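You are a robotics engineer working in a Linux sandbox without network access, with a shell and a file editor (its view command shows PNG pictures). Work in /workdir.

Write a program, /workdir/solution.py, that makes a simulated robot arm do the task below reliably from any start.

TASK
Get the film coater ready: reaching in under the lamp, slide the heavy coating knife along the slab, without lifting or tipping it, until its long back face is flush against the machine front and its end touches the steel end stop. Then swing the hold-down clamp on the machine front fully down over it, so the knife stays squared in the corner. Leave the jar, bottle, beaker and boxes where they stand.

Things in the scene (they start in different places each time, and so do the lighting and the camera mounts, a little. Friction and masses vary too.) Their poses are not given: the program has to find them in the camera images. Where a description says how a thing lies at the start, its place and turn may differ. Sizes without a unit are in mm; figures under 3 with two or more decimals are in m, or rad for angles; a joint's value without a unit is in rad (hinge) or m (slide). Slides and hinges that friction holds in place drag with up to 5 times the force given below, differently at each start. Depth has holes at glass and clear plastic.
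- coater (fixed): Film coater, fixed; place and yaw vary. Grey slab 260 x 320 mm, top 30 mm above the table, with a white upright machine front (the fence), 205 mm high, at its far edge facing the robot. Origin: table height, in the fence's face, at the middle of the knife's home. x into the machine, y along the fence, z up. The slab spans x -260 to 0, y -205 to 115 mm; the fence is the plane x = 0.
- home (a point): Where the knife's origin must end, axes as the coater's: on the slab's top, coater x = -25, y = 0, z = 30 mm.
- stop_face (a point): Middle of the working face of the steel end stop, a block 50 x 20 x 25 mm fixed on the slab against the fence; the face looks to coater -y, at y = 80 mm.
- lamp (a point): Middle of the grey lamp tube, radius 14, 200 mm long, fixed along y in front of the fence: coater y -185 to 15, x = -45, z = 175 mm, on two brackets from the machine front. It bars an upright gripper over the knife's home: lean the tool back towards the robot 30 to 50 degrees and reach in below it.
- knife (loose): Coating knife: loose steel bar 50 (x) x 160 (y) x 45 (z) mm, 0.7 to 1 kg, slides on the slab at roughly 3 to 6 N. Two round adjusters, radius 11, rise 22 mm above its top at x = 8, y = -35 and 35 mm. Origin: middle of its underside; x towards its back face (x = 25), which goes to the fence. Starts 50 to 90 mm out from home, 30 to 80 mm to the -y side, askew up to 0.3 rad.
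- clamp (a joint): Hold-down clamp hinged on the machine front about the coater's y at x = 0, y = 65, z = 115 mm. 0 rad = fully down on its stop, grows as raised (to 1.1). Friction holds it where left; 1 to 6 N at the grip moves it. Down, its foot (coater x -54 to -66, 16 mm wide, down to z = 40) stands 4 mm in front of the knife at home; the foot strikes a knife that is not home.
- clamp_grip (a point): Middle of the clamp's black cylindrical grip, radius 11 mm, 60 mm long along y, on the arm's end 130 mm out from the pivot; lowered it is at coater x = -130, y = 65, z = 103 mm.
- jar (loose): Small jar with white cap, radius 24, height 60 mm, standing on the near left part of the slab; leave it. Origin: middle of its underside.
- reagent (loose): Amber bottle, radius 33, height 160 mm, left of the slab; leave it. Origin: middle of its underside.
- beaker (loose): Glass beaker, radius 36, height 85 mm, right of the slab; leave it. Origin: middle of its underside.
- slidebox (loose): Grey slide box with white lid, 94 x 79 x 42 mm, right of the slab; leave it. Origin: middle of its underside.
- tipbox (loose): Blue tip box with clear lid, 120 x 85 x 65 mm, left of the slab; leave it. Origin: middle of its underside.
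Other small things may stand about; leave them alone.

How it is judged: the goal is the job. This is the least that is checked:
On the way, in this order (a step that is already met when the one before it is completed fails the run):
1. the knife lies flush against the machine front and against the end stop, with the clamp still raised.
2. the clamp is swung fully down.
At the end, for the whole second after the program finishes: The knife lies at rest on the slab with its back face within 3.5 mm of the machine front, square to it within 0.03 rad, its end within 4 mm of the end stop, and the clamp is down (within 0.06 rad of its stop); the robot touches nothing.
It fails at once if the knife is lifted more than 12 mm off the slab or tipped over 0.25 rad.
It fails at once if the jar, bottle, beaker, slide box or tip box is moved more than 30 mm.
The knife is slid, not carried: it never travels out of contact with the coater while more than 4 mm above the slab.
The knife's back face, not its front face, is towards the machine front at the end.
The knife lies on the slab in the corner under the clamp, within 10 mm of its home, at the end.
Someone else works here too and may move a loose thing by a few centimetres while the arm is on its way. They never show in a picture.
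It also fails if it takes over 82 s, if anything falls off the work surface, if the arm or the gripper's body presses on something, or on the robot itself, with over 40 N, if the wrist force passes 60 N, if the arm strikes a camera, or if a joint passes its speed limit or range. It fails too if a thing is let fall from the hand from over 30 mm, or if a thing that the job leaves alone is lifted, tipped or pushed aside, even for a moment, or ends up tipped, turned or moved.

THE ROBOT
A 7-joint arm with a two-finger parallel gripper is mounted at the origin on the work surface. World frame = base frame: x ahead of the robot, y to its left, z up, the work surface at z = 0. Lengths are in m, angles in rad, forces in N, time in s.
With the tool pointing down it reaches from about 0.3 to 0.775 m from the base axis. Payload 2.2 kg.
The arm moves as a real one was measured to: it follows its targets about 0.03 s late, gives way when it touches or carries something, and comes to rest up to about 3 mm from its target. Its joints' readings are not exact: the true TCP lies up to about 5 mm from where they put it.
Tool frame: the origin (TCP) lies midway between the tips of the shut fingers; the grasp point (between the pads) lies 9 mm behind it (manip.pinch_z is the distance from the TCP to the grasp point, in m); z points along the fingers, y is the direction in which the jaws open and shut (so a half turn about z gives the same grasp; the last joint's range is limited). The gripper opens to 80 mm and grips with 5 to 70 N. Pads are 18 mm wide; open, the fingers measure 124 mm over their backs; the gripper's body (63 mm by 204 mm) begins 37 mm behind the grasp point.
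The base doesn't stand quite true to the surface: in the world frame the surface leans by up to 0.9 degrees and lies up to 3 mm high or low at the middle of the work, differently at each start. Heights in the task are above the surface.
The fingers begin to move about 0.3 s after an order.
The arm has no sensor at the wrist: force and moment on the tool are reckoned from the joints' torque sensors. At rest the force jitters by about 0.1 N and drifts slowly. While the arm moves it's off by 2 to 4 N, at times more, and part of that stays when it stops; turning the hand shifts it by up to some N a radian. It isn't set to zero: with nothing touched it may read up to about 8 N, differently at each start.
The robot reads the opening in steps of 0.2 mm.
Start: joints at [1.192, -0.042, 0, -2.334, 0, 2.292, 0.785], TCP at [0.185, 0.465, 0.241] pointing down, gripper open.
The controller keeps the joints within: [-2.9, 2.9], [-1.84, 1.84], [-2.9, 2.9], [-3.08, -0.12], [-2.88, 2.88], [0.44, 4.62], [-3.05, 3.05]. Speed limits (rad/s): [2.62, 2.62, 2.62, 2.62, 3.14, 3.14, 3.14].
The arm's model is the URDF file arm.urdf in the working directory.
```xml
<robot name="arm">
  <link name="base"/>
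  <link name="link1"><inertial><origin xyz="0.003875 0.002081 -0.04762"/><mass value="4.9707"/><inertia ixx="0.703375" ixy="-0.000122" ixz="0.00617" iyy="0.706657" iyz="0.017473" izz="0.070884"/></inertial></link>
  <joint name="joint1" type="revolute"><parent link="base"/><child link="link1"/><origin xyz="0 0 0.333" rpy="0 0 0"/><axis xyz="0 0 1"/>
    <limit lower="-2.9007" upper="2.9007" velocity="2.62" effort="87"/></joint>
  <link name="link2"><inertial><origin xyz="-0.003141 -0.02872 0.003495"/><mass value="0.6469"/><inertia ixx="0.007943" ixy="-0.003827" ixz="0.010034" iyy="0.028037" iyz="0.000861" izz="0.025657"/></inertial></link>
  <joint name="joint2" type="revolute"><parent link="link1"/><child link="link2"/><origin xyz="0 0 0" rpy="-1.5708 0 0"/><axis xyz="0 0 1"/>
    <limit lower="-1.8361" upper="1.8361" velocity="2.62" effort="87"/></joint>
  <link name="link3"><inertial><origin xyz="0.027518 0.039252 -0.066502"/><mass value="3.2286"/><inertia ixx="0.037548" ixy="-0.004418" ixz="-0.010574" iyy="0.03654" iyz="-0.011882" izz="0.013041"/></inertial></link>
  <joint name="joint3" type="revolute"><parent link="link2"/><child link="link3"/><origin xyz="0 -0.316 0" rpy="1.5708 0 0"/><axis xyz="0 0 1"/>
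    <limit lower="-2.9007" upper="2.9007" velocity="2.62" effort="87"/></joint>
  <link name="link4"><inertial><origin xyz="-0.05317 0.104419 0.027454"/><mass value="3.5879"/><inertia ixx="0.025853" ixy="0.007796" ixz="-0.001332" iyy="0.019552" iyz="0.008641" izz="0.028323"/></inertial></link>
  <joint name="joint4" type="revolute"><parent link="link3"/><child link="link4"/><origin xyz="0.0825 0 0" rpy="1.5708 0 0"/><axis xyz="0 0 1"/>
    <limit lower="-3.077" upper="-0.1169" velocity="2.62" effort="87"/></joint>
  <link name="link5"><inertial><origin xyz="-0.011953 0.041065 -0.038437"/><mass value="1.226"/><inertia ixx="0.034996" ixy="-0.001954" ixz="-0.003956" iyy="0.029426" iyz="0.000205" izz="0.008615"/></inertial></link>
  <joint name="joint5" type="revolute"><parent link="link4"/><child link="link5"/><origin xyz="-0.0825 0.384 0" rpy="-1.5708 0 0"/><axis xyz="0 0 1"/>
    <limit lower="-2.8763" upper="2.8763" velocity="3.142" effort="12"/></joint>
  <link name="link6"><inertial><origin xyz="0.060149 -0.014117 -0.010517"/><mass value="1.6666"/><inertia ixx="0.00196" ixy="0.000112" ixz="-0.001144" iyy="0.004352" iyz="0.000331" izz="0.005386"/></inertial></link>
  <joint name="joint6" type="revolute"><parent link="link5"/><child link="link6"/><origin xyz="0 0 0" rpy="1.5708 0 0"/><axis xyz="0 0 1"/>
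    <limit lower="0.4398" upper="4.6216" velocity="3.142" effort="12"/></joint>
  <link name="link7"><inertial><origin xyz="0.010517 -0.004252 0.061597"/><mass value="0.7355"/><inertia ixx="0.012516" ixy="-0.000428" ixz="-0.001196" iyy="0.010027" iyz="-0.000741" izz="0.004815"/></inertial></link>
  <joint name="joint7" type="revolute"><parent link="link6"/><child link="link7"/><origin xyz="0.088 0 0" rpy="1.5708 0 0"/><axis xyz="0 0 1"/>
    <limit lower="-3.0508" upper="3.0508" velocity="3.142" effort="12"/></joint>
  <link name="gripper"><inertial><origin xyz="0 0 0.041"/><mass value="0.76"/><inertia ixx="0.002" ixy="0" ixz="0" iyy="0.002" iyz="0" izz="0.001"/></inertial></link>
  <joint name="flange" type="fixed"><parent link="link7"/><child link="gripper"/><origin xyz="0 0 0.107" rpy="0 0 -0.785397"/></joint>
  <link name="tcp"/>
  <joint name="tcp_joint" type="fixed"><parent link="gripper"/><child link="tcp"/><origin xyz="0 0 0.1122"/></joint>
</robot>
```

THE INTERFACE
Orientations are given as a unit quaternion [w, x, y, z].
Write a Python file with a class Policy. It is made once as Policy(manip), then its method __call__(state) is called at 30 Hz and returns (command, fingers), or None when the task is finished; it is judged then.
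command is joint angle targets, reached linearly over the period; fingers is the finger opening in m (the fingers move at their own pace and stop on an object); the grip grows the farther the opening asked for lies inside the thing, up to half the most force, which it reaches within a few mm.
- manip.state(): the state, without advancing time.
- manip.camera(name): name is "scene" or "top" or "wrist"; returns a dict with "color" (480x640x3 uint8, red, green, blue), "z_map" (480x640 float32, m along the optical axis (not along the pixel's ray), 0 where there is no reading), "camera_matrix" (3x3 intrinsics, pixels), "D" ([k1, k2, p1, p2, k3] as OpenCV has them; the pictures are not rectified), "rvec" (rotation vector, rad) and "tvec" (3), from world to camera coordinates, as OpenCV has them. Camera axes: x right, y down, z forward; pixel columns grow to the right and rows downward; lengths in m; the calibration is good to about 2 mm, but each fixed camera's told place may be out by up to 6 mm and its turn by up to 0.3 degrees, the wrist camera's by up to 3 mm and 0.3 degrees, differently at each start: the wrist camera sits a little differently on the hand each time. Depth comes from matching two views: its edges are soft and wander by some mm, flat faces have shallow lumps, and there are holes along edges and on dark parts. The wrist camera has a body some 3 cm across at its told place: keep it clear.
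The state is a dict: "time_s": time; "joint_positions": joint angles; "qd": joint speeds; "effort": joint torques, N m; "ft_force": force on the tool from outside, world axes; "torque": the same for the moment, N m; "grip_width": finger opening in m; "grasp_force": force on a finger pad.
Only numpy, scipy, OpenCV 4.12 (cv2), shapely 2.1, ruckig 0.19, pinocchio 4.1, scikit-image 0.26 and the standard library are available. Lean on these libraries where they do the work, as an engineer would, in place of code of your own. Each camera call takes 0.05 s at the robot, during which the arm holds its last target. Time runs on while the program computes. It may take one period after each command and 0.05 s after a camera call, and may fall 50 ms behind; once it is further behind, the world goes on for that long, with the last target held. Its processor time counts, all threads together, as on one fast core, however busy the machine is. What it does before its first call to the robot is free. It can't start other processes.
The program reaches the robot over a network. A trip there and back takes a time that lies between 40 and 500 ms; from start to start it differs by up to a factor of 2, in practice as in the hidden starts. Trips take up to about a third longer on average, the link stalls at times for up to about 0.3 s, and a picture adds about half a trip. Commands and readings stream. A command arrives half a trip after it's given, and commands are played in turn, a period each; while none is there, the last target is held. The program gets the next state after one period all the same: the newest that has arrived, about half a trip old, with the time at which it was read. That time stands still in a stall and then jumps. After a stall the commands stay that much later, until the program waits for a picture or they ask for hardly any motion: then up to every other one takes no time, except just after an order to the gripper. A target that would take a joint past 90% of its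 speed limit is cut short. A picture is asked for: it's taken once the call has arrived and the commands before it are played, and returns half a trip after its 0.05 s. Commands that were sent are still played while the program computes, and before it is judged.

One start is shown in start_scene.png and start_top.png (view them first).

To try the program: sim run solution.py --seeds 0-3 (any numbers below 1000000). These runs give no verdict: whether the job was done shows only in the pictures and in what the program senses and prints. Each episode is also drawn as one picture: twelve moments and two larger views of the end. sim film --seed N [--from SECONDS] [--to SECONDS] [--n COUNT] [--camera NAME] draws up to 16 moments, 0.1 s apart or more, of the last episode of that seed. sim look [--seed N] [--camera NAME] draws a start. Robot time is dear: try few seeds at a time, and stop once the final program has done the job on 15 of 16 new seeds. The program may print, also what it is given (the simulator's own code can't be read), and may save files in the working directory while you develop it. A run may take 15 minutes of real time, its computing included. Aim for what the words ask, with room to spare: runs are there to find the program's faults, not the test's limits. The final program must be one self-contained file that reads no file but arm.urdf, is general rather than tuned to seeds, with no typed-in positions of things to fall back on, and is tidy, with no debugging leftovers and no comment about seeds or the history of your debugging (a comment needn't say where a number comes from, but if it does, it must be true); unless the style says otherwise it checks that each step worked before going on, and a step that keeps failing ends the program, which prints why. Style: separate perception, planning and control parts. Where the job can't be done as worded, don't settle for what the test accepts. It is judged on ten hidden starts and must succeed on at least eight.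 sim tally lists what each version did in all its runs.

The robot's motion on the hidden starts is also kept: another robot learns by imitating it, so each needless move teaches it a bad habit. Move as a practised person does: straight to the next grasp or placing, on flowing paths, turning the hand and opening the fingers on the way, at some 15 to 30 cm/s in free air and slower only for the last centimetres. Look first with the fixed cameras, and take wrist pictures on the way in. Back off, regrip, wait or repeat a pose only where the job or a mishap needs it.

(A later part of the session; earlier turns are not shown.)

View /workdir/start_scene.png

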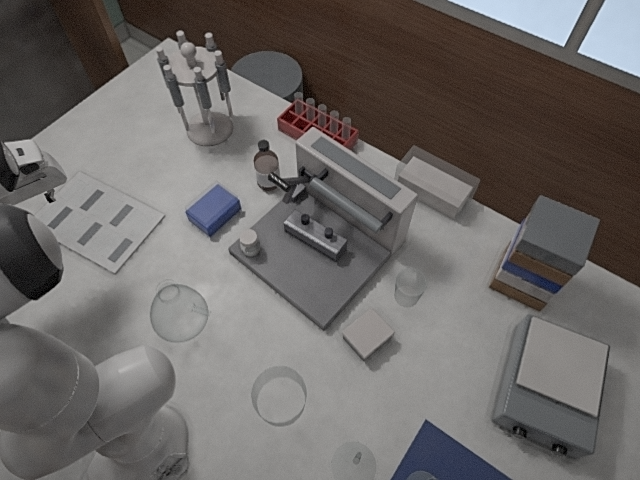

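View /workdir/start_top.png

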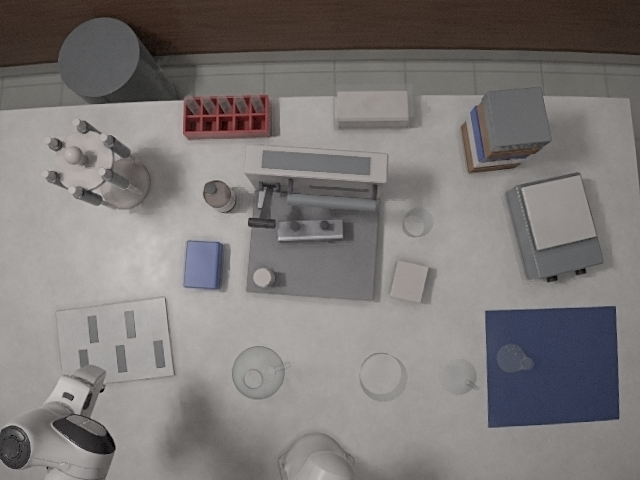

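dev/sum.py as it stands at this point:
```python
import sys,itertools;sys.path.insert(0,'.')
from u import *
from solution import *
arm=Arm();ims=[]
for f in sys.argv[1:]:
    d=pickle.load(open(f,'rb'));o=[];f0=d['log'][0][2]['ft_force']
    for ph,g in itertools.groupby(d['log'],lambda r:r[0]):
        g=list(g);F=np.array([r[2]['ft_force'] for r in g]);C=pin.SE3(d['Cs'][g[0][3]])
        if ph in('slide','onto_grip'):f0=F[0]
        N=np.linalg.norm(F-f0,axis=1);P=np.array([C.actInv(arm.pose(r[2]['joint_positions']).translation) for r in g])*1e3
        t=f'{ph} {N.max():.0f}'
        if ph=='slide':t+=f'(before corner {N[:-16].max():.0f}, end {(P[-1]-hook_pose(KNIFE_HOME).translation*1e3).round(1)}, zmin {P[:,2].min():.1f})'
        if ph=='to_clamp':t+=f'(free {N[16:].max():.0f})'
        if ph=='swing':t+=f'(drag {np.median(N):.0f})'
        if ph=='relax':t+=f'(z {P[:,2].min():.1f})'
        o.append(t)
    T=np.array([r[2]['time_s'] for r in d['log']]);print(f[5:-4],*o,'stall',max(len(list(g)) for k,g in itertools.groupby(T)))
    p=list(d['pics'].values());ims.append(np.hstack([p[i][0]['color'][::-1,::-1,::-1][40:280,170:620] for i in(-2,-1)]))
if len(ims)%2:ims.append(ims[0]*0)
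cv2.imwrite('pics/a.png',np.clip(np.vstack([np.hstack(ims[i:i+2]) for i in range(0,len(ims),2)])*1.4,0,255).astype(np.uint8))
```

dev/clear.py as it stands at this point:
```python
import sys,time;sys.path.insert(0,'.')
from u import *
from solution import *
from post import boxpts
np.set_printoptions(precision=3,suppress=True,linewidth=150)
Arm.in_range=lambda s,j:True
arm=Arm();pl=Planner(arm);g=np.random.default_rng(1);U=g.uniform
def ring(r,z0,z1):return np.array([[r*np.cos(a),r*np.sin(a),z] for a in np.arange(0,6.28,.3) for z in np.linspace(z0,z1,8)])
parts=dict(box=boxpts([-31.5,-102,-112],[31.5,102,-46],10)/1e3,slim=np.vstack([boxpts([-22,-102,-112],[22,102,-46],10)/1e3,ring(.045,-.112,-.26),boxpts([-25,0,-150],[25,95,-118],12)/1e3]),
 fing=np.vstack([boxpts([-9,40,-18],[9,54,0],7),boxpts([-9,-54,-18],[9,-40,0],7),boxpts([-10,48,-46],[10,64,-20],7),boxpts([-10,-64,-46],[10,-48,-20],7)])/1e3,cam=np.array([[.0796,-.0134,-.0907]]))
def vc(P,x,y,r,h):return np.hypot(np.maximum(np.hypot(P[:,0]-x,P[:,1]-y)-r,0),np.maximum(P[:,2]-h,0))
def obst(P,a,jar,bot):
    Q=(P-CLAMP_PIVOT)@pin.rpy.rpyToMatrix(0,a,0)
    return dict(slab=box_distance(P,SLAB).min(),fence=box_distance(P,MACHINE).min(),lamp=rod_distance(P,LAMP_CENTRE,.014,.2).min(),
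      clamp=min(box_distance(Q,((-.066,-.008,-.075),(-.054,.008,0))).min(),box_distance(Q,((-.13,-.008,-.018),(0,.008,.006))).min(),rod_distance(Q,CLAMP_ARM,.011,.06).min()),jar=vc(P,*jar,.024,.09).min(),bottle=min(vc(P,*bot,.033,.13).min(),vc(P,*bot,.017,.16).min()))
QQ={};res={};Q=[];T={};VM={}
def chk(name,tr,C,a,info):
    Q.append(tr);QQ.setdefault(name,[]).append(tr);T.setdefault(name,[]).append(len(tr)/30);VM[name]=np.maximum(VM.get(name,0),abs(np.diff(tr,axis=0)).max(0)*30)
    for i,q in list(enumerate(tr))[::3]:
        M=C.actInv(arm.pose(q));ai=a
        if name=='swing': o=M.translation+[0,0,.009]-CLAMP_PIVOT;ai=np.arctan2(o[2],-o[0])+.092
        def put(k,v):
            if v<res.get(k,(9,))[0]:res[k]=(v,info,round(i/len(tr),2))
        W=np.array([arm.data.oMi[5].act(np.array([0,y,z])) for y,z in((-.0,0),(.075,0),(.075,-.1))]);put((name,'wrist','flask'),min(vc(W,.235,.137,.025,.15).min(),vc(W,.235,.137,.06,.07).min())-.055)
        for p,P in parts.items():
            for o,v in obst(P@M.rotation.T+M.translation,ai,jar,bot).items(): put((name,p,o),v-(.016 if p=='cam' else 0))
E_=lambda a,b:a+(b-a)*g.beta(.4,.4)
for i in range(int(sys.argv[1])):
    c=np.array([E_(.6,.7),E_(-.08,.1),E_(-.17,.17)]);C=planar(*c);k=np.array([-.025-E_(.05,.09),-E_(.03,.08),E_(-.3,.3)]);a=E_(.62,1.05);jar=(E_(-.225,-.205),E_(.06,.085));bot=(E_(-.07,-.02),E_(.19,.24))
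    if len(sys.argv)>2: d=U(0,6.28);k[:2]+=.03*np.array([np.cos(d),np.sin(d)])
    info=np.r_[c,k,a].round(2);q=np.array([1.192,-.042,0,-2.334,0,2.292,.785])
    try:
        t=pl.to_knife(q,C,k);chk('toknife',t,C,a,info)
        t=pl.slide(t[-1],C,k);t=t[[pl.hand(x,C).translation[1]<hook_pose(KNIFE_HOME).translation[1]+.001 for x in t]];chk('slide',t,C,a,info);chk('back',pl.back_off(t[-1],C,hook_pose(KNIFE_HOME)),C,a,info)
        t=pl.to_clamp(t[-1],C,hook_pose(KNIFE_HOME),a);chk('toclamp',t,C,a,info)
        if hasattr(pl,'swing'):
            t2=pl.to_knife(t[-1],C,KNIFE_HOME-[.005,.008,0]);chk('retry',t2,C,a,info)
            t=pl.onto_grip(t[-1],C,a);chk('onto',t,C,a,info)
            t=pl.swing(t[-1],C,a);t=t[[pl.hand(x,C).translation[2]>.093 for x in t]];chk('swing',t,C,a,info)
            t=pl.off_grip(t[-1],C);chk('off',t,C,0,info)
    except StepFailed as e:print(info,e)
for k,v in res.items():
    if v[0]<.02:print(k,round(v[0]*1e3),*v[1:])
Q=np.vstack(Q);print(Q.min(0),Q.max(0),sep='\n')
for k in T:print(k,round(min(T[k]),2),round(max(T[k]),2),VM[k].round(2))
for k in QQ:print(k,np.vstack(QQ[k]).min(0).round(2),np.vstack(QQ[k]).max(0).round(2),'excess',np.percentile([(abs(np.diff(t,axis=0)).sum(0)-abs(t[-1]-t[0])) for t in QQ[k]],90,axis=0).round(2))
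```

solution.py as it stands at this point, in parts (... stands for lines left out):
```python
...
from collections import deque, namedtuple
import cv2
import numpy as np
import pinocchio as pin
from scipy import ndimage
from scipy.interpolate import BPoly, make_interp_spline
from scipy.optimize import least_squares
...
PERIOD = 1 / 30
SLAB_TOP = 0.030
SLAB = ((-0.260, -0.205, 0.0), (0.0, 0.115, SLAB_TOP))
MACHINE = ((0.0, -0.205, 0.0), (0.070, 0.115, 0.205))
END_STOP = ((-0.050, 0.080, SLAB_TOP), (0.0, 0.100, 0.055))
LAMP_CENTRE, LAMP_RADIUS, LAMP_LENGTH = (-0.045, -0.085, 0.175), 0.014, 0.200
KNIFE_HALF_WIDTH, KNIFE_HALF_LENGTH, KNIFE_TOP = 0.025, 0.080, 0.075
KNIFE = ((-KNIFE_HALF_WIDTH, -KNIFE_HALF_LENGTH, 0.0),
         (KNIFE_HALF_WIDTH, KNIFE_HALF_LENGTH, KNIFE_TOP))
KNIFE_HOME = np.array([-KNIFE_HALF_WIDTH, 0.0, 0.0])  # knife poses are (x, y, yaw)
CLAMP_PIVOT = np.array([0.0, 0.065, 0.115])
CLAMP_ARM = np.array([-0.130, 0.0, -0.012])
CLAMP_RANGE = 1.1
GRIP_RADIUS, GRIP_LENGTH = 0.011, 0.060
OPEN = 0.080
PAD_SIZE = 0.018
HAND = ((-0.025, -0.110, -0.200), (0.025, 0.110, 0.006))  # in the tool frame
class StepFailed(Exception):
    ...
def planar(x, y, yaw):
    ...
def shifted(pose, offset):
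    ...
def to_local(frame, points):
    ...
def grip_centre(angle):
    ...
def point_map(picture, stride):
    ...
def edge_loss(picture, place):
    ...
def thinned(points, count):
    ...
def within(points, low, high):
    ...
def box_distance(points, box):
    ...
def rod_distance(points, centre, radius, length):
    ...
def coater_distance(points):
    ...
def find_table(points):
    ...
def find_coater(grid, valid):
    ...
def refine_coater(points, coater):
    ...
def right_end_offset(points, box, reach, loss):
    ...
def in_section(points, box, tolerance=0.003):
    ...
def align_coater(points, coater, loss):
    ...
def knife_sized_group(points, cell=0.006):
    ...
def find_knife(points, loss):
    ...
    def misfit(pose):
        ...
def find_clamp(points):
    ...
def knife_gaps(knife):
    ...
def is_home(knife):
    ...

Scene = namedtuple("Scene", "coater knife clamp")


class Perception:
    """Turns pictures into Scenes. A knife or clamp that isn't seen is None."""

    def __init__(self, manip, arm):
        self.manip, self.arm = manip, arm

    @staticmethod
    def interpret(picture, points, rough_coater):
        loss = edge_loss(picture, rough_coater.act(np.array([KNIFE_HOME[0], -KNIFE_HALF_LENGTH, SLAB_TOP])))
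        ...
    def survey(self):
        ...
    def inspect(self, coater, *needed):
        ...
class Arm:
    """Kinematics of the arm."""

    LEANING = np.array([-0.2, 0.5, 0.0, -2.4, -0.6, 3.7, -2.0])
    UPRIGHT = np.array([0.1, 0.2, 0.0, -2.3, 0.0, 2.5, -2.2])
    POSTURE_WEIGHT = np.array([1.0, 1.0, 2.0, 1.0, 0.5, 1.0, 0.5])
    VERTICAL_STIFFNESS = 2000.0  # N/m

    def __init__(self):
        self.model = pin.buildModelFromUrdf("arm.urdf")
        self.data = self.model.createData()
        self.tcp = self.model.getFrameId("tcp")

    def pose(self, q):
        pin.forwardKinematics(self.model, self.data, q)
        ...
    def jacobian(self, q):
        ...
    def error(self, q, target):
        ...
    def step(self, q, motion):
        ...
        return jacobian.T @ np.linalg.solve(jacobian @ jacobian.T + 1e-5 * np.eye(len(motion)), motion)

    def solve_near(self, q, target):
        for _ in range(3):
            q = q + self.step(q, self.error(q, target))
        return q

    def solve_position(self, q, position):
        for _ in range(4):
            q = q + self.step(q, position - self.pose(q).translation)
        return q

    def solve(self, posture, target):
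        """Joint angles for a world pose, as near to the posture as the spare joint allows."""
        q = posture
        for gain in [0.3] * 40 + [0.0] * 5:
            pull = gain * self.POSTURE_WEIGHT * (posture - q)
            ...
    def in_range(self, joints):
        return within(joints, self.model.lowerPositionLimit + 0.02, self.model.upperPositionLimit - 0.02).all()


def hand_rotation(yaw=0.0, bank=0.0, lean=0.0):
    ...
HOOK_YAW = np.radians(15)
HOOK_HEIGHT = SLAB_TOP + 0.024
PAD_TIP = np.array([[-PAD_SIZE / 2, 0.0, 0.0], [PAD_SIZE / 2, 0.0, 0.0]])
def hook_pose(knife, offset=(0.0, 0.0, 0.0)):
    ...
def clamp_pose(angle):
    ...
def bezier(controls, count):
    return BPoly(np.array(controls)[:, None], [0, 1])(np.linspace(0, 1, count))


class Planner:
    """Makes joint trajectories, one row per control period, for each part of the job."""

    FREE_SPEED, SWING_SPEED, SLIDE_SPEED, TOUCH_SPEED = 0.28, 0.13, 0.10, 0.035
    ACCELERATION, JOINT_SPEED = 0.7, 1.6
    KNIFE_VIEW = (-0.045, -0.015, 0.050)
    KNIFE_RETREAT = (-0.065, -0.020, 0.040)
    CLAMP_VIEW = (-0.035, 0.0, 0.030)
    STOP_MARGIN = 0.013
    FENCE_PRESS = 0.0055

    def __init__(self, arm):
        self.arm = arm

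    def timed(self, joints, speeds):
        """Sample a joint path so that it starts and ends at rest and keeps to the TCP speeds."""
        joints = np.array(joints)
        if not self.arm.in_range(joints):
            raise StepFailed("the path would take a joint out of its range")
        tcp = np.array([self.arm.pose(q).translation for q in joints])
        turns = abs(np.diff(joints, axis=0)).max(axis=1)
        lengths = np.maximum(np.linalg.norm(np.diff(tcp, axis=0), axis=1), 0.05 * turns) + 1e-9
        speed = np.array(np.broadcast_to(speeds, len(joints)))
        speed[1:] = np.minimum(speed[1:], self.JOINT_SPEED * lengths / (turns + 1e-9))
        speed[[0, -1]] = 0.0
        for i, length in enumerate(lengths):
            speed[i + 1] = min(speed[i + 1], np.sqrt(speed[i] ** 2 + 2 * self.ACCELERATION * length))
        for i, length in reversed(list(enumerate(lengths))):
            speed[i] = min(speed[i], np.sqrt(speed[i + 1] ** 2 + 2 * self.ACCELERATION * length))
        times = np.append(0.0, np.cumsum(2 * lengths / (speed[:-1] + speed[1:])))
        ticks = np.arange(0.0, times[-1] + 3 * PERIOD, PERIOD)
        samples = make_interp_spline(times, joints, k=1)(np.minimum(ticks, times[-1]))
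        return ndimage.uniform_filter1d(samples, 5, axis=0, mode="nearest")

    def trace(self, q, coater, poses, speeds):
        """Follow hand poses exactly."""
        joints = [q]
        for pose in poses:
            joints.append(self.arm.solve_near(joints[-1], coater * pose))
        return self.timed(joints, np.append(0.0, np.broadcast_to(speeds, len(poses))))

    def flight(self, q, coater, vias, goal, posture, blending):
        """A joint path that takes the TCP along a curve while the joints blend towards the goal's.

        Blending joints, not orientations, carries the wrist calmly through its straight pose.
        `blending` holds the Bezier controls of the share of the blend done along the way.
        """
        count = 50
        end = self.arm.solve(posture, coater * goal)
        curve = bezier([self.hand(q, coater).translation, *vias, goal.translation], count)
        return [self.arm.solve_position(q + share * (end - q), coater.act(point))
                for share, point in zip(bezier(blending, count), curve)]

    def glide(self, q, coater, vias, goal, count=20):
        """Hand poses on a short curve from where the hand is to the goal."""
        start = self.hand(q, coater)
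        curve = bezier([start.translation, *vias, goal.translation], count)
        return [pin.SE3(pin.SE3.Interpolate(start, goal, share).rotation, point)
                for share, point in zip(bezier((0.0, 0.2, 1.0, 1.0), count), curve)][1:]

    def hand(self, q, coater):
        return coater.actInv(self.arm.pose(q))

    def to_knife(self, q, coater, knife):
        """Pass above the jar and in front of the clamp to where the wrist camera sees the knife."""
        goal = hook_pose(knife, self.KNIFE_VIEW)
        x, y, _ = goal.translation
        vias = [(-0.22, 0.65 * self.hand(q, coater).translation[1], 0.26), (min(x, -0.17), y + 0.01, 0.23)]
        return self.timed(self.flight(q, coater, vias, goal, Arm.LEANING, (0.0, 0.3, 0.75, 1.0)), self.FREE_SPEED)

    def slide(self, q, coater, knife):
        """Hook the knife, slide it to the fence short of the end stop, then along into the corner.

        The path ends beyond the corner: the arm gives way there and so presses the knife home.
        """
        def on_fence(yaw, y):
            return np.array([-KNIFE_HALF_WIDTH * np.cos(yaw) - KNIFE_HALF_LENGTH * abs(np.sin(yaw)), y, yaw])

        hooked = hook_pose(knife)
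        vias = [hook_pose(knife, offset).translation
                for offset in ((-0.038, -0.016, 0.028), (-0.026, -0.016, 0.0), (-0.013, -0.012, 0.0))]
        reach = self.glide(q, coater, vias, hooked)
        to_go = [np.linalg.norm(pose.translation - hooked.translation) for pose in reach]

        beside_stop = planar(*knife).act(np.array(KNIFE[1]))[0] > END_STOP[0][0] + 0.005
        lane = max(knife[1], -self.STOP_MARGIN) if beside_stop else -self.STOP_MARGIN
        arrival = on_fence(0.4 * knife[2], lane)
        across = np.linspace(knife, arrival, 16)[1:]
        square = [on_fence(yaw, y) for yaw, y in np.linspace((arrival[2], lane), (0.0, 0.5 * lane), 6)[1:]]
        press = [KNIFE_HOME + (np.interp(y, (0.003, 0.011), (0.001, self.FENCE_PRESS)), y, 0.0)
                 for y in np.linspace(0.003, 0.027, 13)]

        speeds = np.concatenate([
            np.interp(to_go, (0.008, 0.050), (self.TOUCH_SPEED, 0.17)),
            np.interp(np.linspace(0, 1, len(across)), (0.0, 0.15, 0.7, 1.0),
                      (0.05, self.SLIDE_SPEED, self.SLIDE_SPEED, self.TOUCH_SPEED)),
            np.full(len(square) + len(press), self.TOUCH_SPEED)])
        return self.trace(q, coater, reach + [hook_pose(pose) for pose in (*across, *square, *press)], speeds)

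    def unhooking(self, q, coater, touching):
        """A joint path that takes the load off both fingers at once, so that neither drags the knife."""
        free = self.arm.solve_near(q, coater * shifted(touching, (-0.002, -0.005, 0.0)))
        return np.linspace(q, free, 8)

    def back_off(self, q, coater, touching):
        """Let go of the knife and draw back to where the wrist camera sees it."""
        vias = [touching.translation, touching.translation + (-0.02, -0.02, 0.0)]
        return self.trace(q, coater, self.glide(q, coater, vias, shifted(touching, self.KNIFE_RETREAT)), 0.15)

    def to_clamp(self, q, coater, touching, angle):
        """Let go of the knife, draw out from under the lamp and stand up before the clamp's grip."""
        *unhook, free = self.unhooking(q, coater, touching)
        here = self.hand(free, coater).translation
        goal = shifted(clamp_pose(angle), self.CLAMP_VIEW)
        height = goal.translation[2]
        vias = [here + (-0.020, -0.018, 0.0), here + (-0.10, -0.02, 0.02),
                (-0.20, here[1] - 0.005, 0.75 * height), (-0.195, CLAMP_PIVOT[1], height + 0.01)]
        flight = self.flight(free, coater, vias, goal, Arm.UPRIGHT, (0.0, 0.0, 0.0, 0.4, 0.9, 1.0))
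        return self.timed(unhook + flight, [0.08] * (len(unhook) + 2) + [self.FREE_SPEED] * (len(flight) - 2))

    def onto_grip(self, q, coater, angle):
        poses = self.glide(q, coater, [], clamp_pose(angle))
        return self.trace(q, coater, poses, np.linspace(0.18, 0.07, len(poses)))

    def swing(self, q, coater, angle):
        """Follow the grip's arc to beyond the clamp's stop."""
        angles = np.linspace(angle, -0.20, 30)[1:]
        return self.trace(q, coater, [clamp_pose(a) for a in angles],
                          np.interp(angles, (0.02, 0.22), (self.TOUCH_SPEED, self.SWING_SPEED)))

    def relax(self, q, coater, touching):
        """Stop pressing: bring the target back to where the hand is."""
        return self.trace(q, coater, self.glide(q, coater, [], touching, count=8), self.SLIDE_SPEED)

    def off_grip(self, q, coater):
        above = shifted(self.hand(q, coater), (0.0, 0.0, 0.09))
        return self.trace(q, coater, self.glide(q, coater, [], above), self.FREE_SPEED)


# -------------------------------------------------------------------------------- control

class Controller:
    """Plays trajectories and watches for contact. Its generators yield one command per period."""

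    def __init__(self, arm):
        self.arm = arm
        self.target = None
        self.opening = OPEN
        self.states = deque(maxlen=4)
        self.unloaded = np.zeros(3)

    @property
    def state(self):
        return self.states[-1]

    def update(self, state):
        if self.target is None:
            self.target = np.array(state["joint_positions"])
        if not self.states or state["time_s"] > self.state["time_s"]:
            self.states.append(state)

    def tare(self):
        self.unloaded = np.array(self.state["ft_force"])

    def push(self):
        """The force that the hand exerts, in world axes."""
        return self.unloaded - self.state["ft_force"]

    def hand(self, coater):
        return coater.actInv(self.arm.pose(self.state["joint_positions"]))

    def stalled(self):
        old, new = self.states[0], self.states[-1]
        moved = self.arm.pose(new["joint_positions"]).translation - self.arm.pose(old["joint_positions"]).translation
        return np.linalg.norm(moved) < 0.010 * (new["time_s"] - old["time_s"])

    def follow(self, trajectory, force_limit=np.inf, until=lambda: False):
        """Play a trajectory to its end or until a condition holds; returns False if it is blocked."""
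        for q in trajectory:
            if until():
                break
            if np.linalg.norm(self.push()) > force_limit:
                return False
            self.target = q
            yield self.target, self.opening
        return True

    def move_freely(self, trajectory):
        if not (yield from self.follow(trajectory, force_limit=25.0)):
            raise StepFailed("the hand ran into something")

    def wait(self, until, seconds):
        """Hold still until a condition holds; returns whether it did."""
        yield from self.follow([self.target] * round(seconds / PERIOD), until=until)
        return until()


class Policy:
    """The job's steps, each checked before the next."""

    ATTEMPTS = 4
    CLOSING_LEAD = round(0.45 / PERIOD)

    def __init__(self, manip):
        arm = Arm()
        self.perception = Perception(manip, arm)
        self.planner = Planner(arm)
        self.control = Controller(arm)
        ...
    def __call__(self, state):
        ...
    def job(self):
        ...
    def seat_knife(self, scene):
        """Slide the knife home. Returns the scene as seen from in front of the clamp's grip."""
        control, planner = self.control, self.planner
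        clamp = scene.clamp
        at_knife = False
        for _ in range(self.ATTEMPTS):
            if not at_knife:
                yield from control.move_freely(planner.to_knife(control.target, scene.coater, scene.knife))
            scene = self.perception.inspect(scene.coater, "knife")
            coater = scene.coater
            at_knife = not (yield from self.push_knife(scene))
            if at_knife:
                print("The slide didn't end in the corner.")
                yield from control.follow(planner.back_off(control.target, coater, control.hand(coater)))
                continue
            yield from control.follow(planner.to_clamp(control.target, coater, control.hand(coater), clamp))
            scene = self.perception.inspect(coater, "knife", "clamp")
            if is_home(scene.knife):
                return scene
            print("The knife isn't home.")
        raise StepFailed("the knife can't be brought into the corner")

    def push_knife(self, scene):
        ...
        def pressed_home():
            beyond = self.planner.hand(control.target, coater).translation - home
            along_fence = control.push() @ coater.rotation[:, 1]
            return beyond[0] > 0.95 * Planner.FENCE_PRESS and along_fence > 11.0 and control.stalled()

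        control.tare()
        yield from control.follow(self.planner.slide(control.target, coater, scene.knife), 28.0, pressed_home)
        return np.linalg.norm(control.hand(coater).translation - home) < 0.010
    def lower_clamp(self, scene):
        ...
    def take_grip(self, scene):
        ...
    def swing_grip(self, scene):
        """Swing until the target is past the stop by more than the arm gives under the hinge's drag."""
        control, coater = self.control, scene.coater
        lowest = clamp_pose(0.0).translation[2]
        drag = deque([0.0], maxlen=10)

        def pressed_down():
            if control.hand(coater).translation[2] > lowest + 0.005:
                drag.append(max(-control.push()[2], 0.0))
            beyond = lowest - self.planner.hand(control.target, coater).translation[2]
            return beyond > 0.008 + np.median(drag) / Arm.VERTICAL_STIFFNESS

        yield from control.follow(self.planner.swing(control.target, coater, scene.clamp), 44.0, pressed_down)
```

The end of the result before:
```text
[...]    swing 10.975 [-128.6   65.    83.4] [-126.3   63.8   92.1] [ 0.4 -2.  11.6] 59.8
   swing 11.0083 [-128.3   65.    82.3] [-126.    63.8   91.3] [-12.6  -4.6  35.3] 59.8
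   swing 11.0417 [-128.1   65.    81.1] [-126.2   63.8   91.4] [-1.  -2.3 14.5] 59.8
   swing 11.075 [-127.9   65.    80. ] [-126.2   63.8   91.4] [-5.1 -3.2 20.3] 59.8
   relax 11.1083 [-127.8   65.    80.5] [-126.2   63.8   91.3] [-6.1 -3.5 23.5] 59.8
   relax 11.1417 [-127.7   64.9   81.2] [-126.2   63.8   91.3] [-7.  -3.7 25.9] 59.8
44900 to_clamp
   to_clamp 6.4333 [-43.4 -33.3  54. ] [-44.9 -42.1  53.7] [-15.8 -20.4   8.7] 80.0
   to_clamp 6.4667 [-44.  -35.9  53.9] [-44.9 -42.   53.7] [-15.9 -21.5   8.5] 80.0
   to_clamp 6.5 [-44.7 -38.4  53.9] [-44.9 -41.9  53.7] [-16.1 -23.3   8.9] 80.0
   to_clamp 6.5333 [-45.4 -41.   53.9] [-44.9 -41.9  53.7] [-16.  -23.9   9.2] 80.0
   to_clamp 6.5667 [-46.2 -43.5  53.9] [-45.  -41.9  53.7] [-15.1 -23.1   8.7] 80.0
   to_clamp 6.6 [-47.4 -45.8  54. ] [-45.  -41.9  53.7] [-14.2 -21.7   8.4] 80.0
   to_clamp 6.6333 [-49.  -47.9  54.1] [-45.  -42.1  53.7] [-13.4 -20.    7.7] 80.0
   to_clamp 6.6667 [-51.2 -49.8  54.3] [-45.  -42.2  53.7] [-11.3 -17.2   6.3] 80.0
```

```bash
cd /workdir; python3 - <<'E'
s=open('solution.py').read()
def rep(a,b):
    global s
    assert s.count(a)==1,a
    s=s.replace(a,b)
rep('''    def solve_position(self, q, position):
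        for _ in range(4):
            q = q + self.step(q, position - self.pose(q).translation)
''','''    def solve_position(self, q, position):
        """Joint angles near q that bring the TCP to a world position, as far as their range allows."""
        for _ in range(4):
            q = np.clip(q + self.step(q, position - self.pose(q).translation), self.low + 0.06, self.high - 0.06)
''')
rep('''        self.tcp = self.model.getFrameId("tcp")
''','''        self.tcp = self.model.getFrameId("tcp")
        self.low = self.model.lowerPositionLimit + 0.02
        self.high = self.model.upperPositionLimit - 0.02
''')
rep("within(joints, self.model.lowerPositionLimit + 0.02, self.model.upperPositionLimit - 0.02)","within(joints, self.low, self.high)")
rep("((-0.038, -0.016, 0.028), (-0.026, -0.016, 0.0), (-0.013, -0.012, 0.0))","((-0.042, -0.017, 0.025), (-0.032, -0.017, 0.0), (-0.014, -0.012, 0.0))")
rep("np.linspace(0.003, 0.027, 13)","np.linspace(0.003, 0.023, 11)")
rep('''        vias = [touching.translation, touching.translation + (-0.02, -0.02, 0.0)]
        return self.trace(q, coater, self.glide(q, coater, vias, shifted(touching, self.KNIFE_RETREAT)), 0.15)
''','''        free = shifted(touching, self.UNHOOK)
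        vias = [free.translation, free.translation + (-0.020, -0.018, 0.0)]
        return self.trace(q, coater, self.glide(q, coater, vias, shifted(free, self.KNIFE_RETREAT)), self.NEAR_SPEED)
''')
a=s.index("    def unhooking");b=s.index("    def back_off");s=s[:a]+s[b:]
rep('''        *unhook, free = self.unhooking(q, coater, touching)
''','''        free = self.arm.solve_near(q, coater * shifted(touching, self.UNHOOK))
        unhook = list(np.linspace(q, free, 7, endpoint=False))
''')
rep('''        return self.timed(unhook + flight, [0.08] * (len(unhook) + 2) + [self.FREE_SPEED] * (len(flight) - 2))
''','''        speeds = [0.08] * (len(unhook) + 2) + [self.FREE_SPEED] * (len(flight) - 2)
        return self.timed(unhook + flight, speeds)
''')
a=s.index("    FREE_SPEED, SWING");b=s.index("    def __init__",a)
s=s[:a]+'''    FREE_SPEED, NEAR_SPEED, SWING_SPEED, SLIDE_SPEED, TOUCH_SPEED = 0.28, 0.17, 0.13, 0.10, 0.035
    ACCELERATION, JOINT_SPEED = 0.7, 1.6
    KNIFE_VIEW = (-0.045, -0.015, 0.050)  # from the hook pose to where the knife's picture is taken
    CLAMP_VIEW = (-0.035, 0.0, 0.030)  # likewise from the pose on the clamp's grip
    UNHOOK = (-0.002, -0.005, 0.0)  # unloads both fingers at once, so that neither drags the knife
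    KNIFE_RETREAT = (-0.063, -0.015, 0.040)
    STOP_MARGIN = 0.013  # by which the knife clears the end stop on its way to the fence
    FENCE_PRESS = 0.0055

'''+s[b:]
rep("(self.TOUCH_SPEED, 0.17)","(self.TOUCH_SPEED, self.NEAR_SPEED)")
rep("np.linspace(0.18, 0.07,","np.linspace(self.NEAR_SPEED, 0.07,")
rep("(0.0, 0.0, 0.09))","(0.0, 0.0, 0.10))")
rep('''    def tare(self):
        self.unloaded = np.array(self.state["ft_force"])
''','''    def force(self):
        return np.median([state["ft_force"] for state in self.states][-3:], axis=0)

    def tare(self, share=1.0):
        self.unloaded += share * (self.force() - self.unloaded)
''')
rep('return self.unloaded - self.state["ft_force"]','return self.unloaded - self.force()')
rep('''    def move_freely(self, trajectory):
        if not (yield from self.follow(trajectory, force_limit=25.0)):
            raise StepFailed("the hand ran into something")
''','''    def move_freely(self, trajectory, force_limit=22.0):
        """Play a trajectory that should touch nothing, following the force reading's drift."""
        for q in trajectory:
            if not (yield from self.follow([q], force_limit)):
                raise StepFailed("the hand ran into something")
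            self.tare(share=0.05)
''')
rep('''        old, new = self.states[0], self.states[-1]
        moved = self.arm.pose(new["joint_positions"]).translation - self.arm.pose(old["joint_positions"]).translation
        return np.linalg.norm(moved) <''','''        old, new = self.states[0], self.states[-1]
        before, now = (self.arm.pose(state["joint_positions"]).translation for state in (old, new))
        return np.linalg.norm(now - before) <''')
rep('''            yield from control.follow(planner.to_clamp(control.target, coater, control.hand(coater), clamp))
''','''            way_out = planner.to_clamp(control.target, coater, control.hand(coater), clamp)
            yield from control.move_freely(way_out, self.MOST_FORCE)
''')
rep("    ATTEMPTS = 4\n","    ATTEMPTS = 4\n    SEATED_FORCE, BLOCKED_FORCE, MOST_FORCE = 10.0, 26.0, 44.0\n")
rep('''            return beyond[0] > 0.95 * Planner.FENCE_PRESS and along_fence > 11.0 and control.stalled()

        control.tare()
        yield from control.follow(self.planner.slide(control.target, coater, scene.knife), 28.0, pressed_home)
''','''            return beyond[0] > 0.95 * Planner.FENCE_PRESS and along_fence > self.SEATED_FORCE and control.stalled()

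        control.tare()
        slide = self.planner.slide(control.target, coater, scene.knife)
        yield from control.follow(slide, self.BLOCKED_FORCE, pressed_home)
''')
rep('''        yield from control.follow(self.planner.swing(control.target, coater, scene.clamp), 44.0, pressed_down)
''','''        swing = self.planner.swing(control.target, coater, scene.clamp)
        yield from control.follow(swing, self.MOST_FORCE, pressed_down)
''')
open('solution.py','w').write(s)
E
sed -i '/^Arm.in_range/d; s/E_(.6,.7),E_(-.08,.1),E_(-.17,.17)/E_(.59,.71),E_(-.09,.11),E_(-.18,.18)/' dev/clear.py; OMP_NUM_THREADS=1 python3 dev/clear.py 150 dist | awk '!/^\(/ || $4<10'
cat > dev/fault.py <<'E'

_L=Policy
class Policy(_L):
    def __init__(s,m):
        super().__init__(m);f=s.perception.interpret;s.n=0
        def it(*a):
            r=f(*a);i=int(abs(s.m.pics['t0'][0]['tvec'][0])*1e6);n=s.n;s.n+=1
            if i==56020 and n==0:r=r._replace(knife=r.knife+[.028,.028,0])
            if i==56020 and n==2:r=r._replace(knife=r.knife+[-.004,-.005,0])
            if i==33856 and n==1:r=r._replace(knife=r.knife+[0,.03,0])
            if i==50064 and n==1:r=r._replace(knife=r.knife+[.028,-.01,0])
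            if i==50064 and r.clamp and is_home(r.knife) and not hasattr(s,'x'):s.x=1;r=r._replace(clamp=r.clamp+.22)
            return r
        s.perception.interpret=it
E
cat solution.py dev/tail.py dev/fault.py > dev/faulty.py; sim run dev/faulty.py --seeds 0,1,7;  python3 dev/sum.py data/r{56020,33856,50064}.pkl
```

```text
('toknife', 'box', 'lamp') 7 [ 0.7   0.06 -0.18 -0.05 -0.03  0.27  0.62] 0.93
('toknife', 'box', 'clamp') 3 [ 0.69 -0.08  0.18 -0.05 -0.02 -0.27  0.62] 0.93
('toknife', 'fing', 'clamp') 6 [ 0.69 -0.08  0.18 -0.05 -0.02 -0.27  0.62] 0.81
('slide', 'box', 'fence') 8 [ 0.7   0.06 -0.18 -0.05 -0.03  0.27  0.62] 0.56
('slide', 'box', 'lamp') 7 [ 0.7   0.06 -0.18 -0.05 -0.03  0.27  0.62] 0.56
('slide', 'box', 'clamp') 4 [ 0.59 -0.04  0.03 -0.09 -0.01 -0.29  0.65] 0.62
('slide', 'slim', 'clamp') 8 [ 0.69 -0.08  0.18 -0.05 -0.02 -0.27  0.62] 0.52
('slide', 'fing', 'slab') 8 [ 0.71 -0.07 -0.12 -0.12 -0.03 -0.3   0.81] 0.88
('back', 'wrist', 'flask') 8 [ 0.59  0.11 -0.18 -0.14 -0.08  0.01  0.62] 0.46
('back', 'box', 'clamp') 9 [ 0.71  0.1   0.16 -0.08 -0.    0.25  0.64] 0.0
('back', 'fing', 'slab') 8 [ 0.71 -0.07 -0.12 -0.12 -0.03 -0.3   0.81] 0.0
('toclamp', 'wrist', 'flask') 9 [ 0.59  0.11 -0.18 -0.14 -0.08  0.01  0.62] 0.23
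('toclamp', 'box', 'clamp') 9 [ 0.71  0.1   0.16 -0.08 -0.    0.25  0.64] 0.0
('toclamp', 'fing', 'slab') 8 [ 0.71 -0.07 -0.12 -0.12 -0.03 -0.3   0.81] 0.0
[-1.257 -0.719 -0.518 -2.997 -2.177  2.172 -2.792]
[ 1.19   1.206  0.898 -1.034  0.032  4.196  0.783]
toknife 2.47 3.57 [1.34 1.29 0.51 1.38 1.04 1.22 1.63]
slide 1.73 3.5 [1.3  0.83 1.25 1.3  1.43 0.93 1.49]
back 0.87 0.87 [0.52 0.56 0.29 0.86 0.38 0.26 0.64]
toclamp 1.6 2.4 [1.6  1.61 1.1  1.66 1.59 1.69 1.47]
retry 1.57 2.1 [0.74 1.57 0.39 1.58 1.66 1.64 1.44]
onto 0.7 0.7 [0.05 0.43 0.05 0.33 0.05 0.19 0.07]
swing 0.97 1.4 [0.05 0.28 0.03 0.45 0.05 0.38 0.09]
off 0.87 0.87 [0.02 0.6  0.04 0.09 0.09 0.66 0.06]
toknife [-1.26 -0.72 -0.52 -3.   -2.18  2.29 -2.76] [ 1.19  1.02  0.9  -1.27 -0.    4.2   0.78] excess [0.   0.95 0.2  1.27 0.   0.   0.  ]
slide [-1.25  0.12 -0.43 -2.97 -2.18  3.05 -2.78] [ 0.14  1.21  0.89 -1.03 -0.1   4.2  -0.66] excess [0.29 0.08 0.22 0.21 0.48 0.26 0.47]
back [-1.17  0.41 -0.27 -2.77 -1.92  3.21 -2.79] [ 0.19  1.18  0.88 -1.11 -0.29  4.06 -0.8 ] excess [0.02 0.   0.   0.   0.01 0.   0.01]
toclamp [-0.99 -0.26 -0.3  -2.87 -1.93  2.17 -2.78] [ 0.31  1.18  0.75 -1.1   0.01  4.16 -0.8 ] excess [0.1  0.34 0.18 0.87 0.06 0.11 0.01]
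retry [-0.53 -0.42 -0.31 -2.95 -1.9   2.18 -2.64] [ 0.31  0.97  0.14 -1.39  0.01  4.11 -0.94] excess [0.01 0.62 0.12 0.96 0.   0.   0.  ]
onto [-0.04 -0.16 -0.07 -2.57 -0.03  2.18 -2.64] [ 0.31  0.44  0.1  -1.75  0.02  2.49 -1.77] excess [0. 0. 0. 0. 0. 0. 0.]
swing [-0.04 -0.   -0.07 -2.57 -0.05  2.2  -2.65] [ 0.31  0.52  0.09 -1.75  0.03  2.73 -1.75] excess [0.   0.05 0.01 0.01 0.   0.   0.  ]
off [-0.04 -0.09 -0.07 -2.56 -0.05  2.28 -2.65] [ 0.31  0.52  0.09 -1.94  0.03  2.73 -1.75] excess [0. 0. 0. 0. 0. 0. 0.]
seed 0: ran (19.45 s, 0.16 s of it while the program computed)
  peaks (forces smoothed over 0.04 s; joint_speed as a share of its limit): {'wrist_N': 28.18, 'joint_speed': 0.57}
  printed:
    0.16 [ 0.6802 -0.0644  0.0023] -0.142 [-0.0812 -0.0403  0.1198] 0.88
    3.52 [ 0.6784 -0.062   0.0023] -0.145 [-0.0823 -0.0359  0.1374] None
    8.37 [ 0.6755 -0.0597  0.0012] -0.138 [-0.0249 -0.0004  0.002 ] 0.895
    The knife isn't home.
    10.27 [ 0.6785 -0.0606  0.0024] -0.145 [-0.025  -0.0031 -0.0006] None
    14.03 [ 0.6754 -0.0599  0.0012] -0.138 [-0.025   0.0009  0.0018] 0.895
    18.07 [ 0.6757 -0.0592  0.0013] -0.139 [-0.0248  0.      0.0021] -0.0
    Done: knife -0.0 mm from the fence and -0.0 mm from the end stop, clamp at -0.000 rad.
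    log 56020
seed 1: ran (15.6 s, 0.06 s of it while the program computed)
  peaks (forces smoothed over 0.04 s; joint_speed as a share of its limit): {'wrist_N': 33.55, 'joint_speed': 0.59}
  printed:
    0.15 [ 0.6328  0.0965 -0.0015] 0.145 [-0.103  -0.0566 -0.0405] 0.695
    3.07 [ 0.6405  0.089  -0.0028] 0.137 [-0.1027 -0.0604 -0.0546] None
    The slide didn't end in the corner.
    6.18 [ 0.6393  0.0906 -0.0032] 0.136 [-0.0394 -0.0369  0.1895] None
    10.6 [ 0.6358  0.0911 -0.0035] 0.141 [-0.0247  0.0001 -0.0003] 0.715
    14.28 [ 0.6358  0.092  -0.0034] 0.141 [-0.0248 -0.0003  0.0001] -0.0
    Done: knife -0.2 mm from the fence and 0.3 mm from the end stop, clamp at -0.000 rad.
    log 33856
seed 7: ran (22.61 s, 0.05 s of it while the program computed)
  peaks (forces smoothed over 0.04 s; joint_speed as a share of its limit): {'wrist_N': 37.28, 'joint_speed': 0.6}
  printed:
    0.16 [ 0.6577  0.0071 -0.    ] -0.065 [-0.1023 -0.0386  0.2089] 0.875
    3.35 [0.6598 0.0085 0.0016] -0.077 [-0.1026 -0.0372  0.1908] None
    The slide didn't end in the corner.
    6.57 [0.6594 0.0111 0.0012] -0.078 [-0.0532  0.0205  0.3858] None
    The slide didn't end in the corner.
    9.77 [0.6592 0.0114 0.001 ] -0.076 [-0.0555  0.031   0.4245] None
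    15.02 [0.6566 0.0125 0.0011] -0.073 [-0.0647  0.0567  0.5651] 0.875
    The knife isn't home.
    17.07 [0.6614 0.0121 0.0024] -0.08 [-0.0642  0.0532  0.5693] None
    The slide didn't end in the corner.
    Stopped: the knife can't be brought into the corner.
    log 50064
seed 0 drawn, picture: /workdir/pics/film_19_0.png
seed 1 drawn, picture: /workdir/pics/film_19_1.png
seed 7 drawn, picture: /workdir/pics/film_19_7.png
3 run
r56020 to_knife 15 slide 17(before corner 4, end [ 0.6 -0.2 -0.8], zmin 53.2) to_clamp 21(free 7) to_knife 6 slide 18(before corner 3, end [ 0.5 -1.5  0.1], zmin 54.1) to_clamp 22(free 7) onto_grip 4 swing 24(drag 10) relax 30(z 92.1) off_grip 4 stall 2
r33856 to_knife 10 slide 30(before corner 3, end [-21.9 -15.2  -0.1], zmin 53.6) back_off 35 slide 16(before corner 4, end [ 0.5  1.7 -1. ], zmin 53.0) to_clamp 19(free 7) onto_grip 3 swing 40(drag 11) relax 33(z 92.1) off_grip 4 stall 1
r50064 to_knife 7 slide 27(before corner 4, end [-10.8 -14.1  -2.4], zmin 51.6) back_off 30 slide 27(before corner 4, end [-11.3  -9.5  -3.6], zmin 50.3) back_off 29 slide 28(before corner 10, end [-8.5 -2.7 -2.8], zmin 51.2) to_clamp 36(free 18) to_knife 16 slide 18(before corner 18, end [ 5.9 17.7 -1.1], zmin 52.0) back_off 19 stall 8
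```

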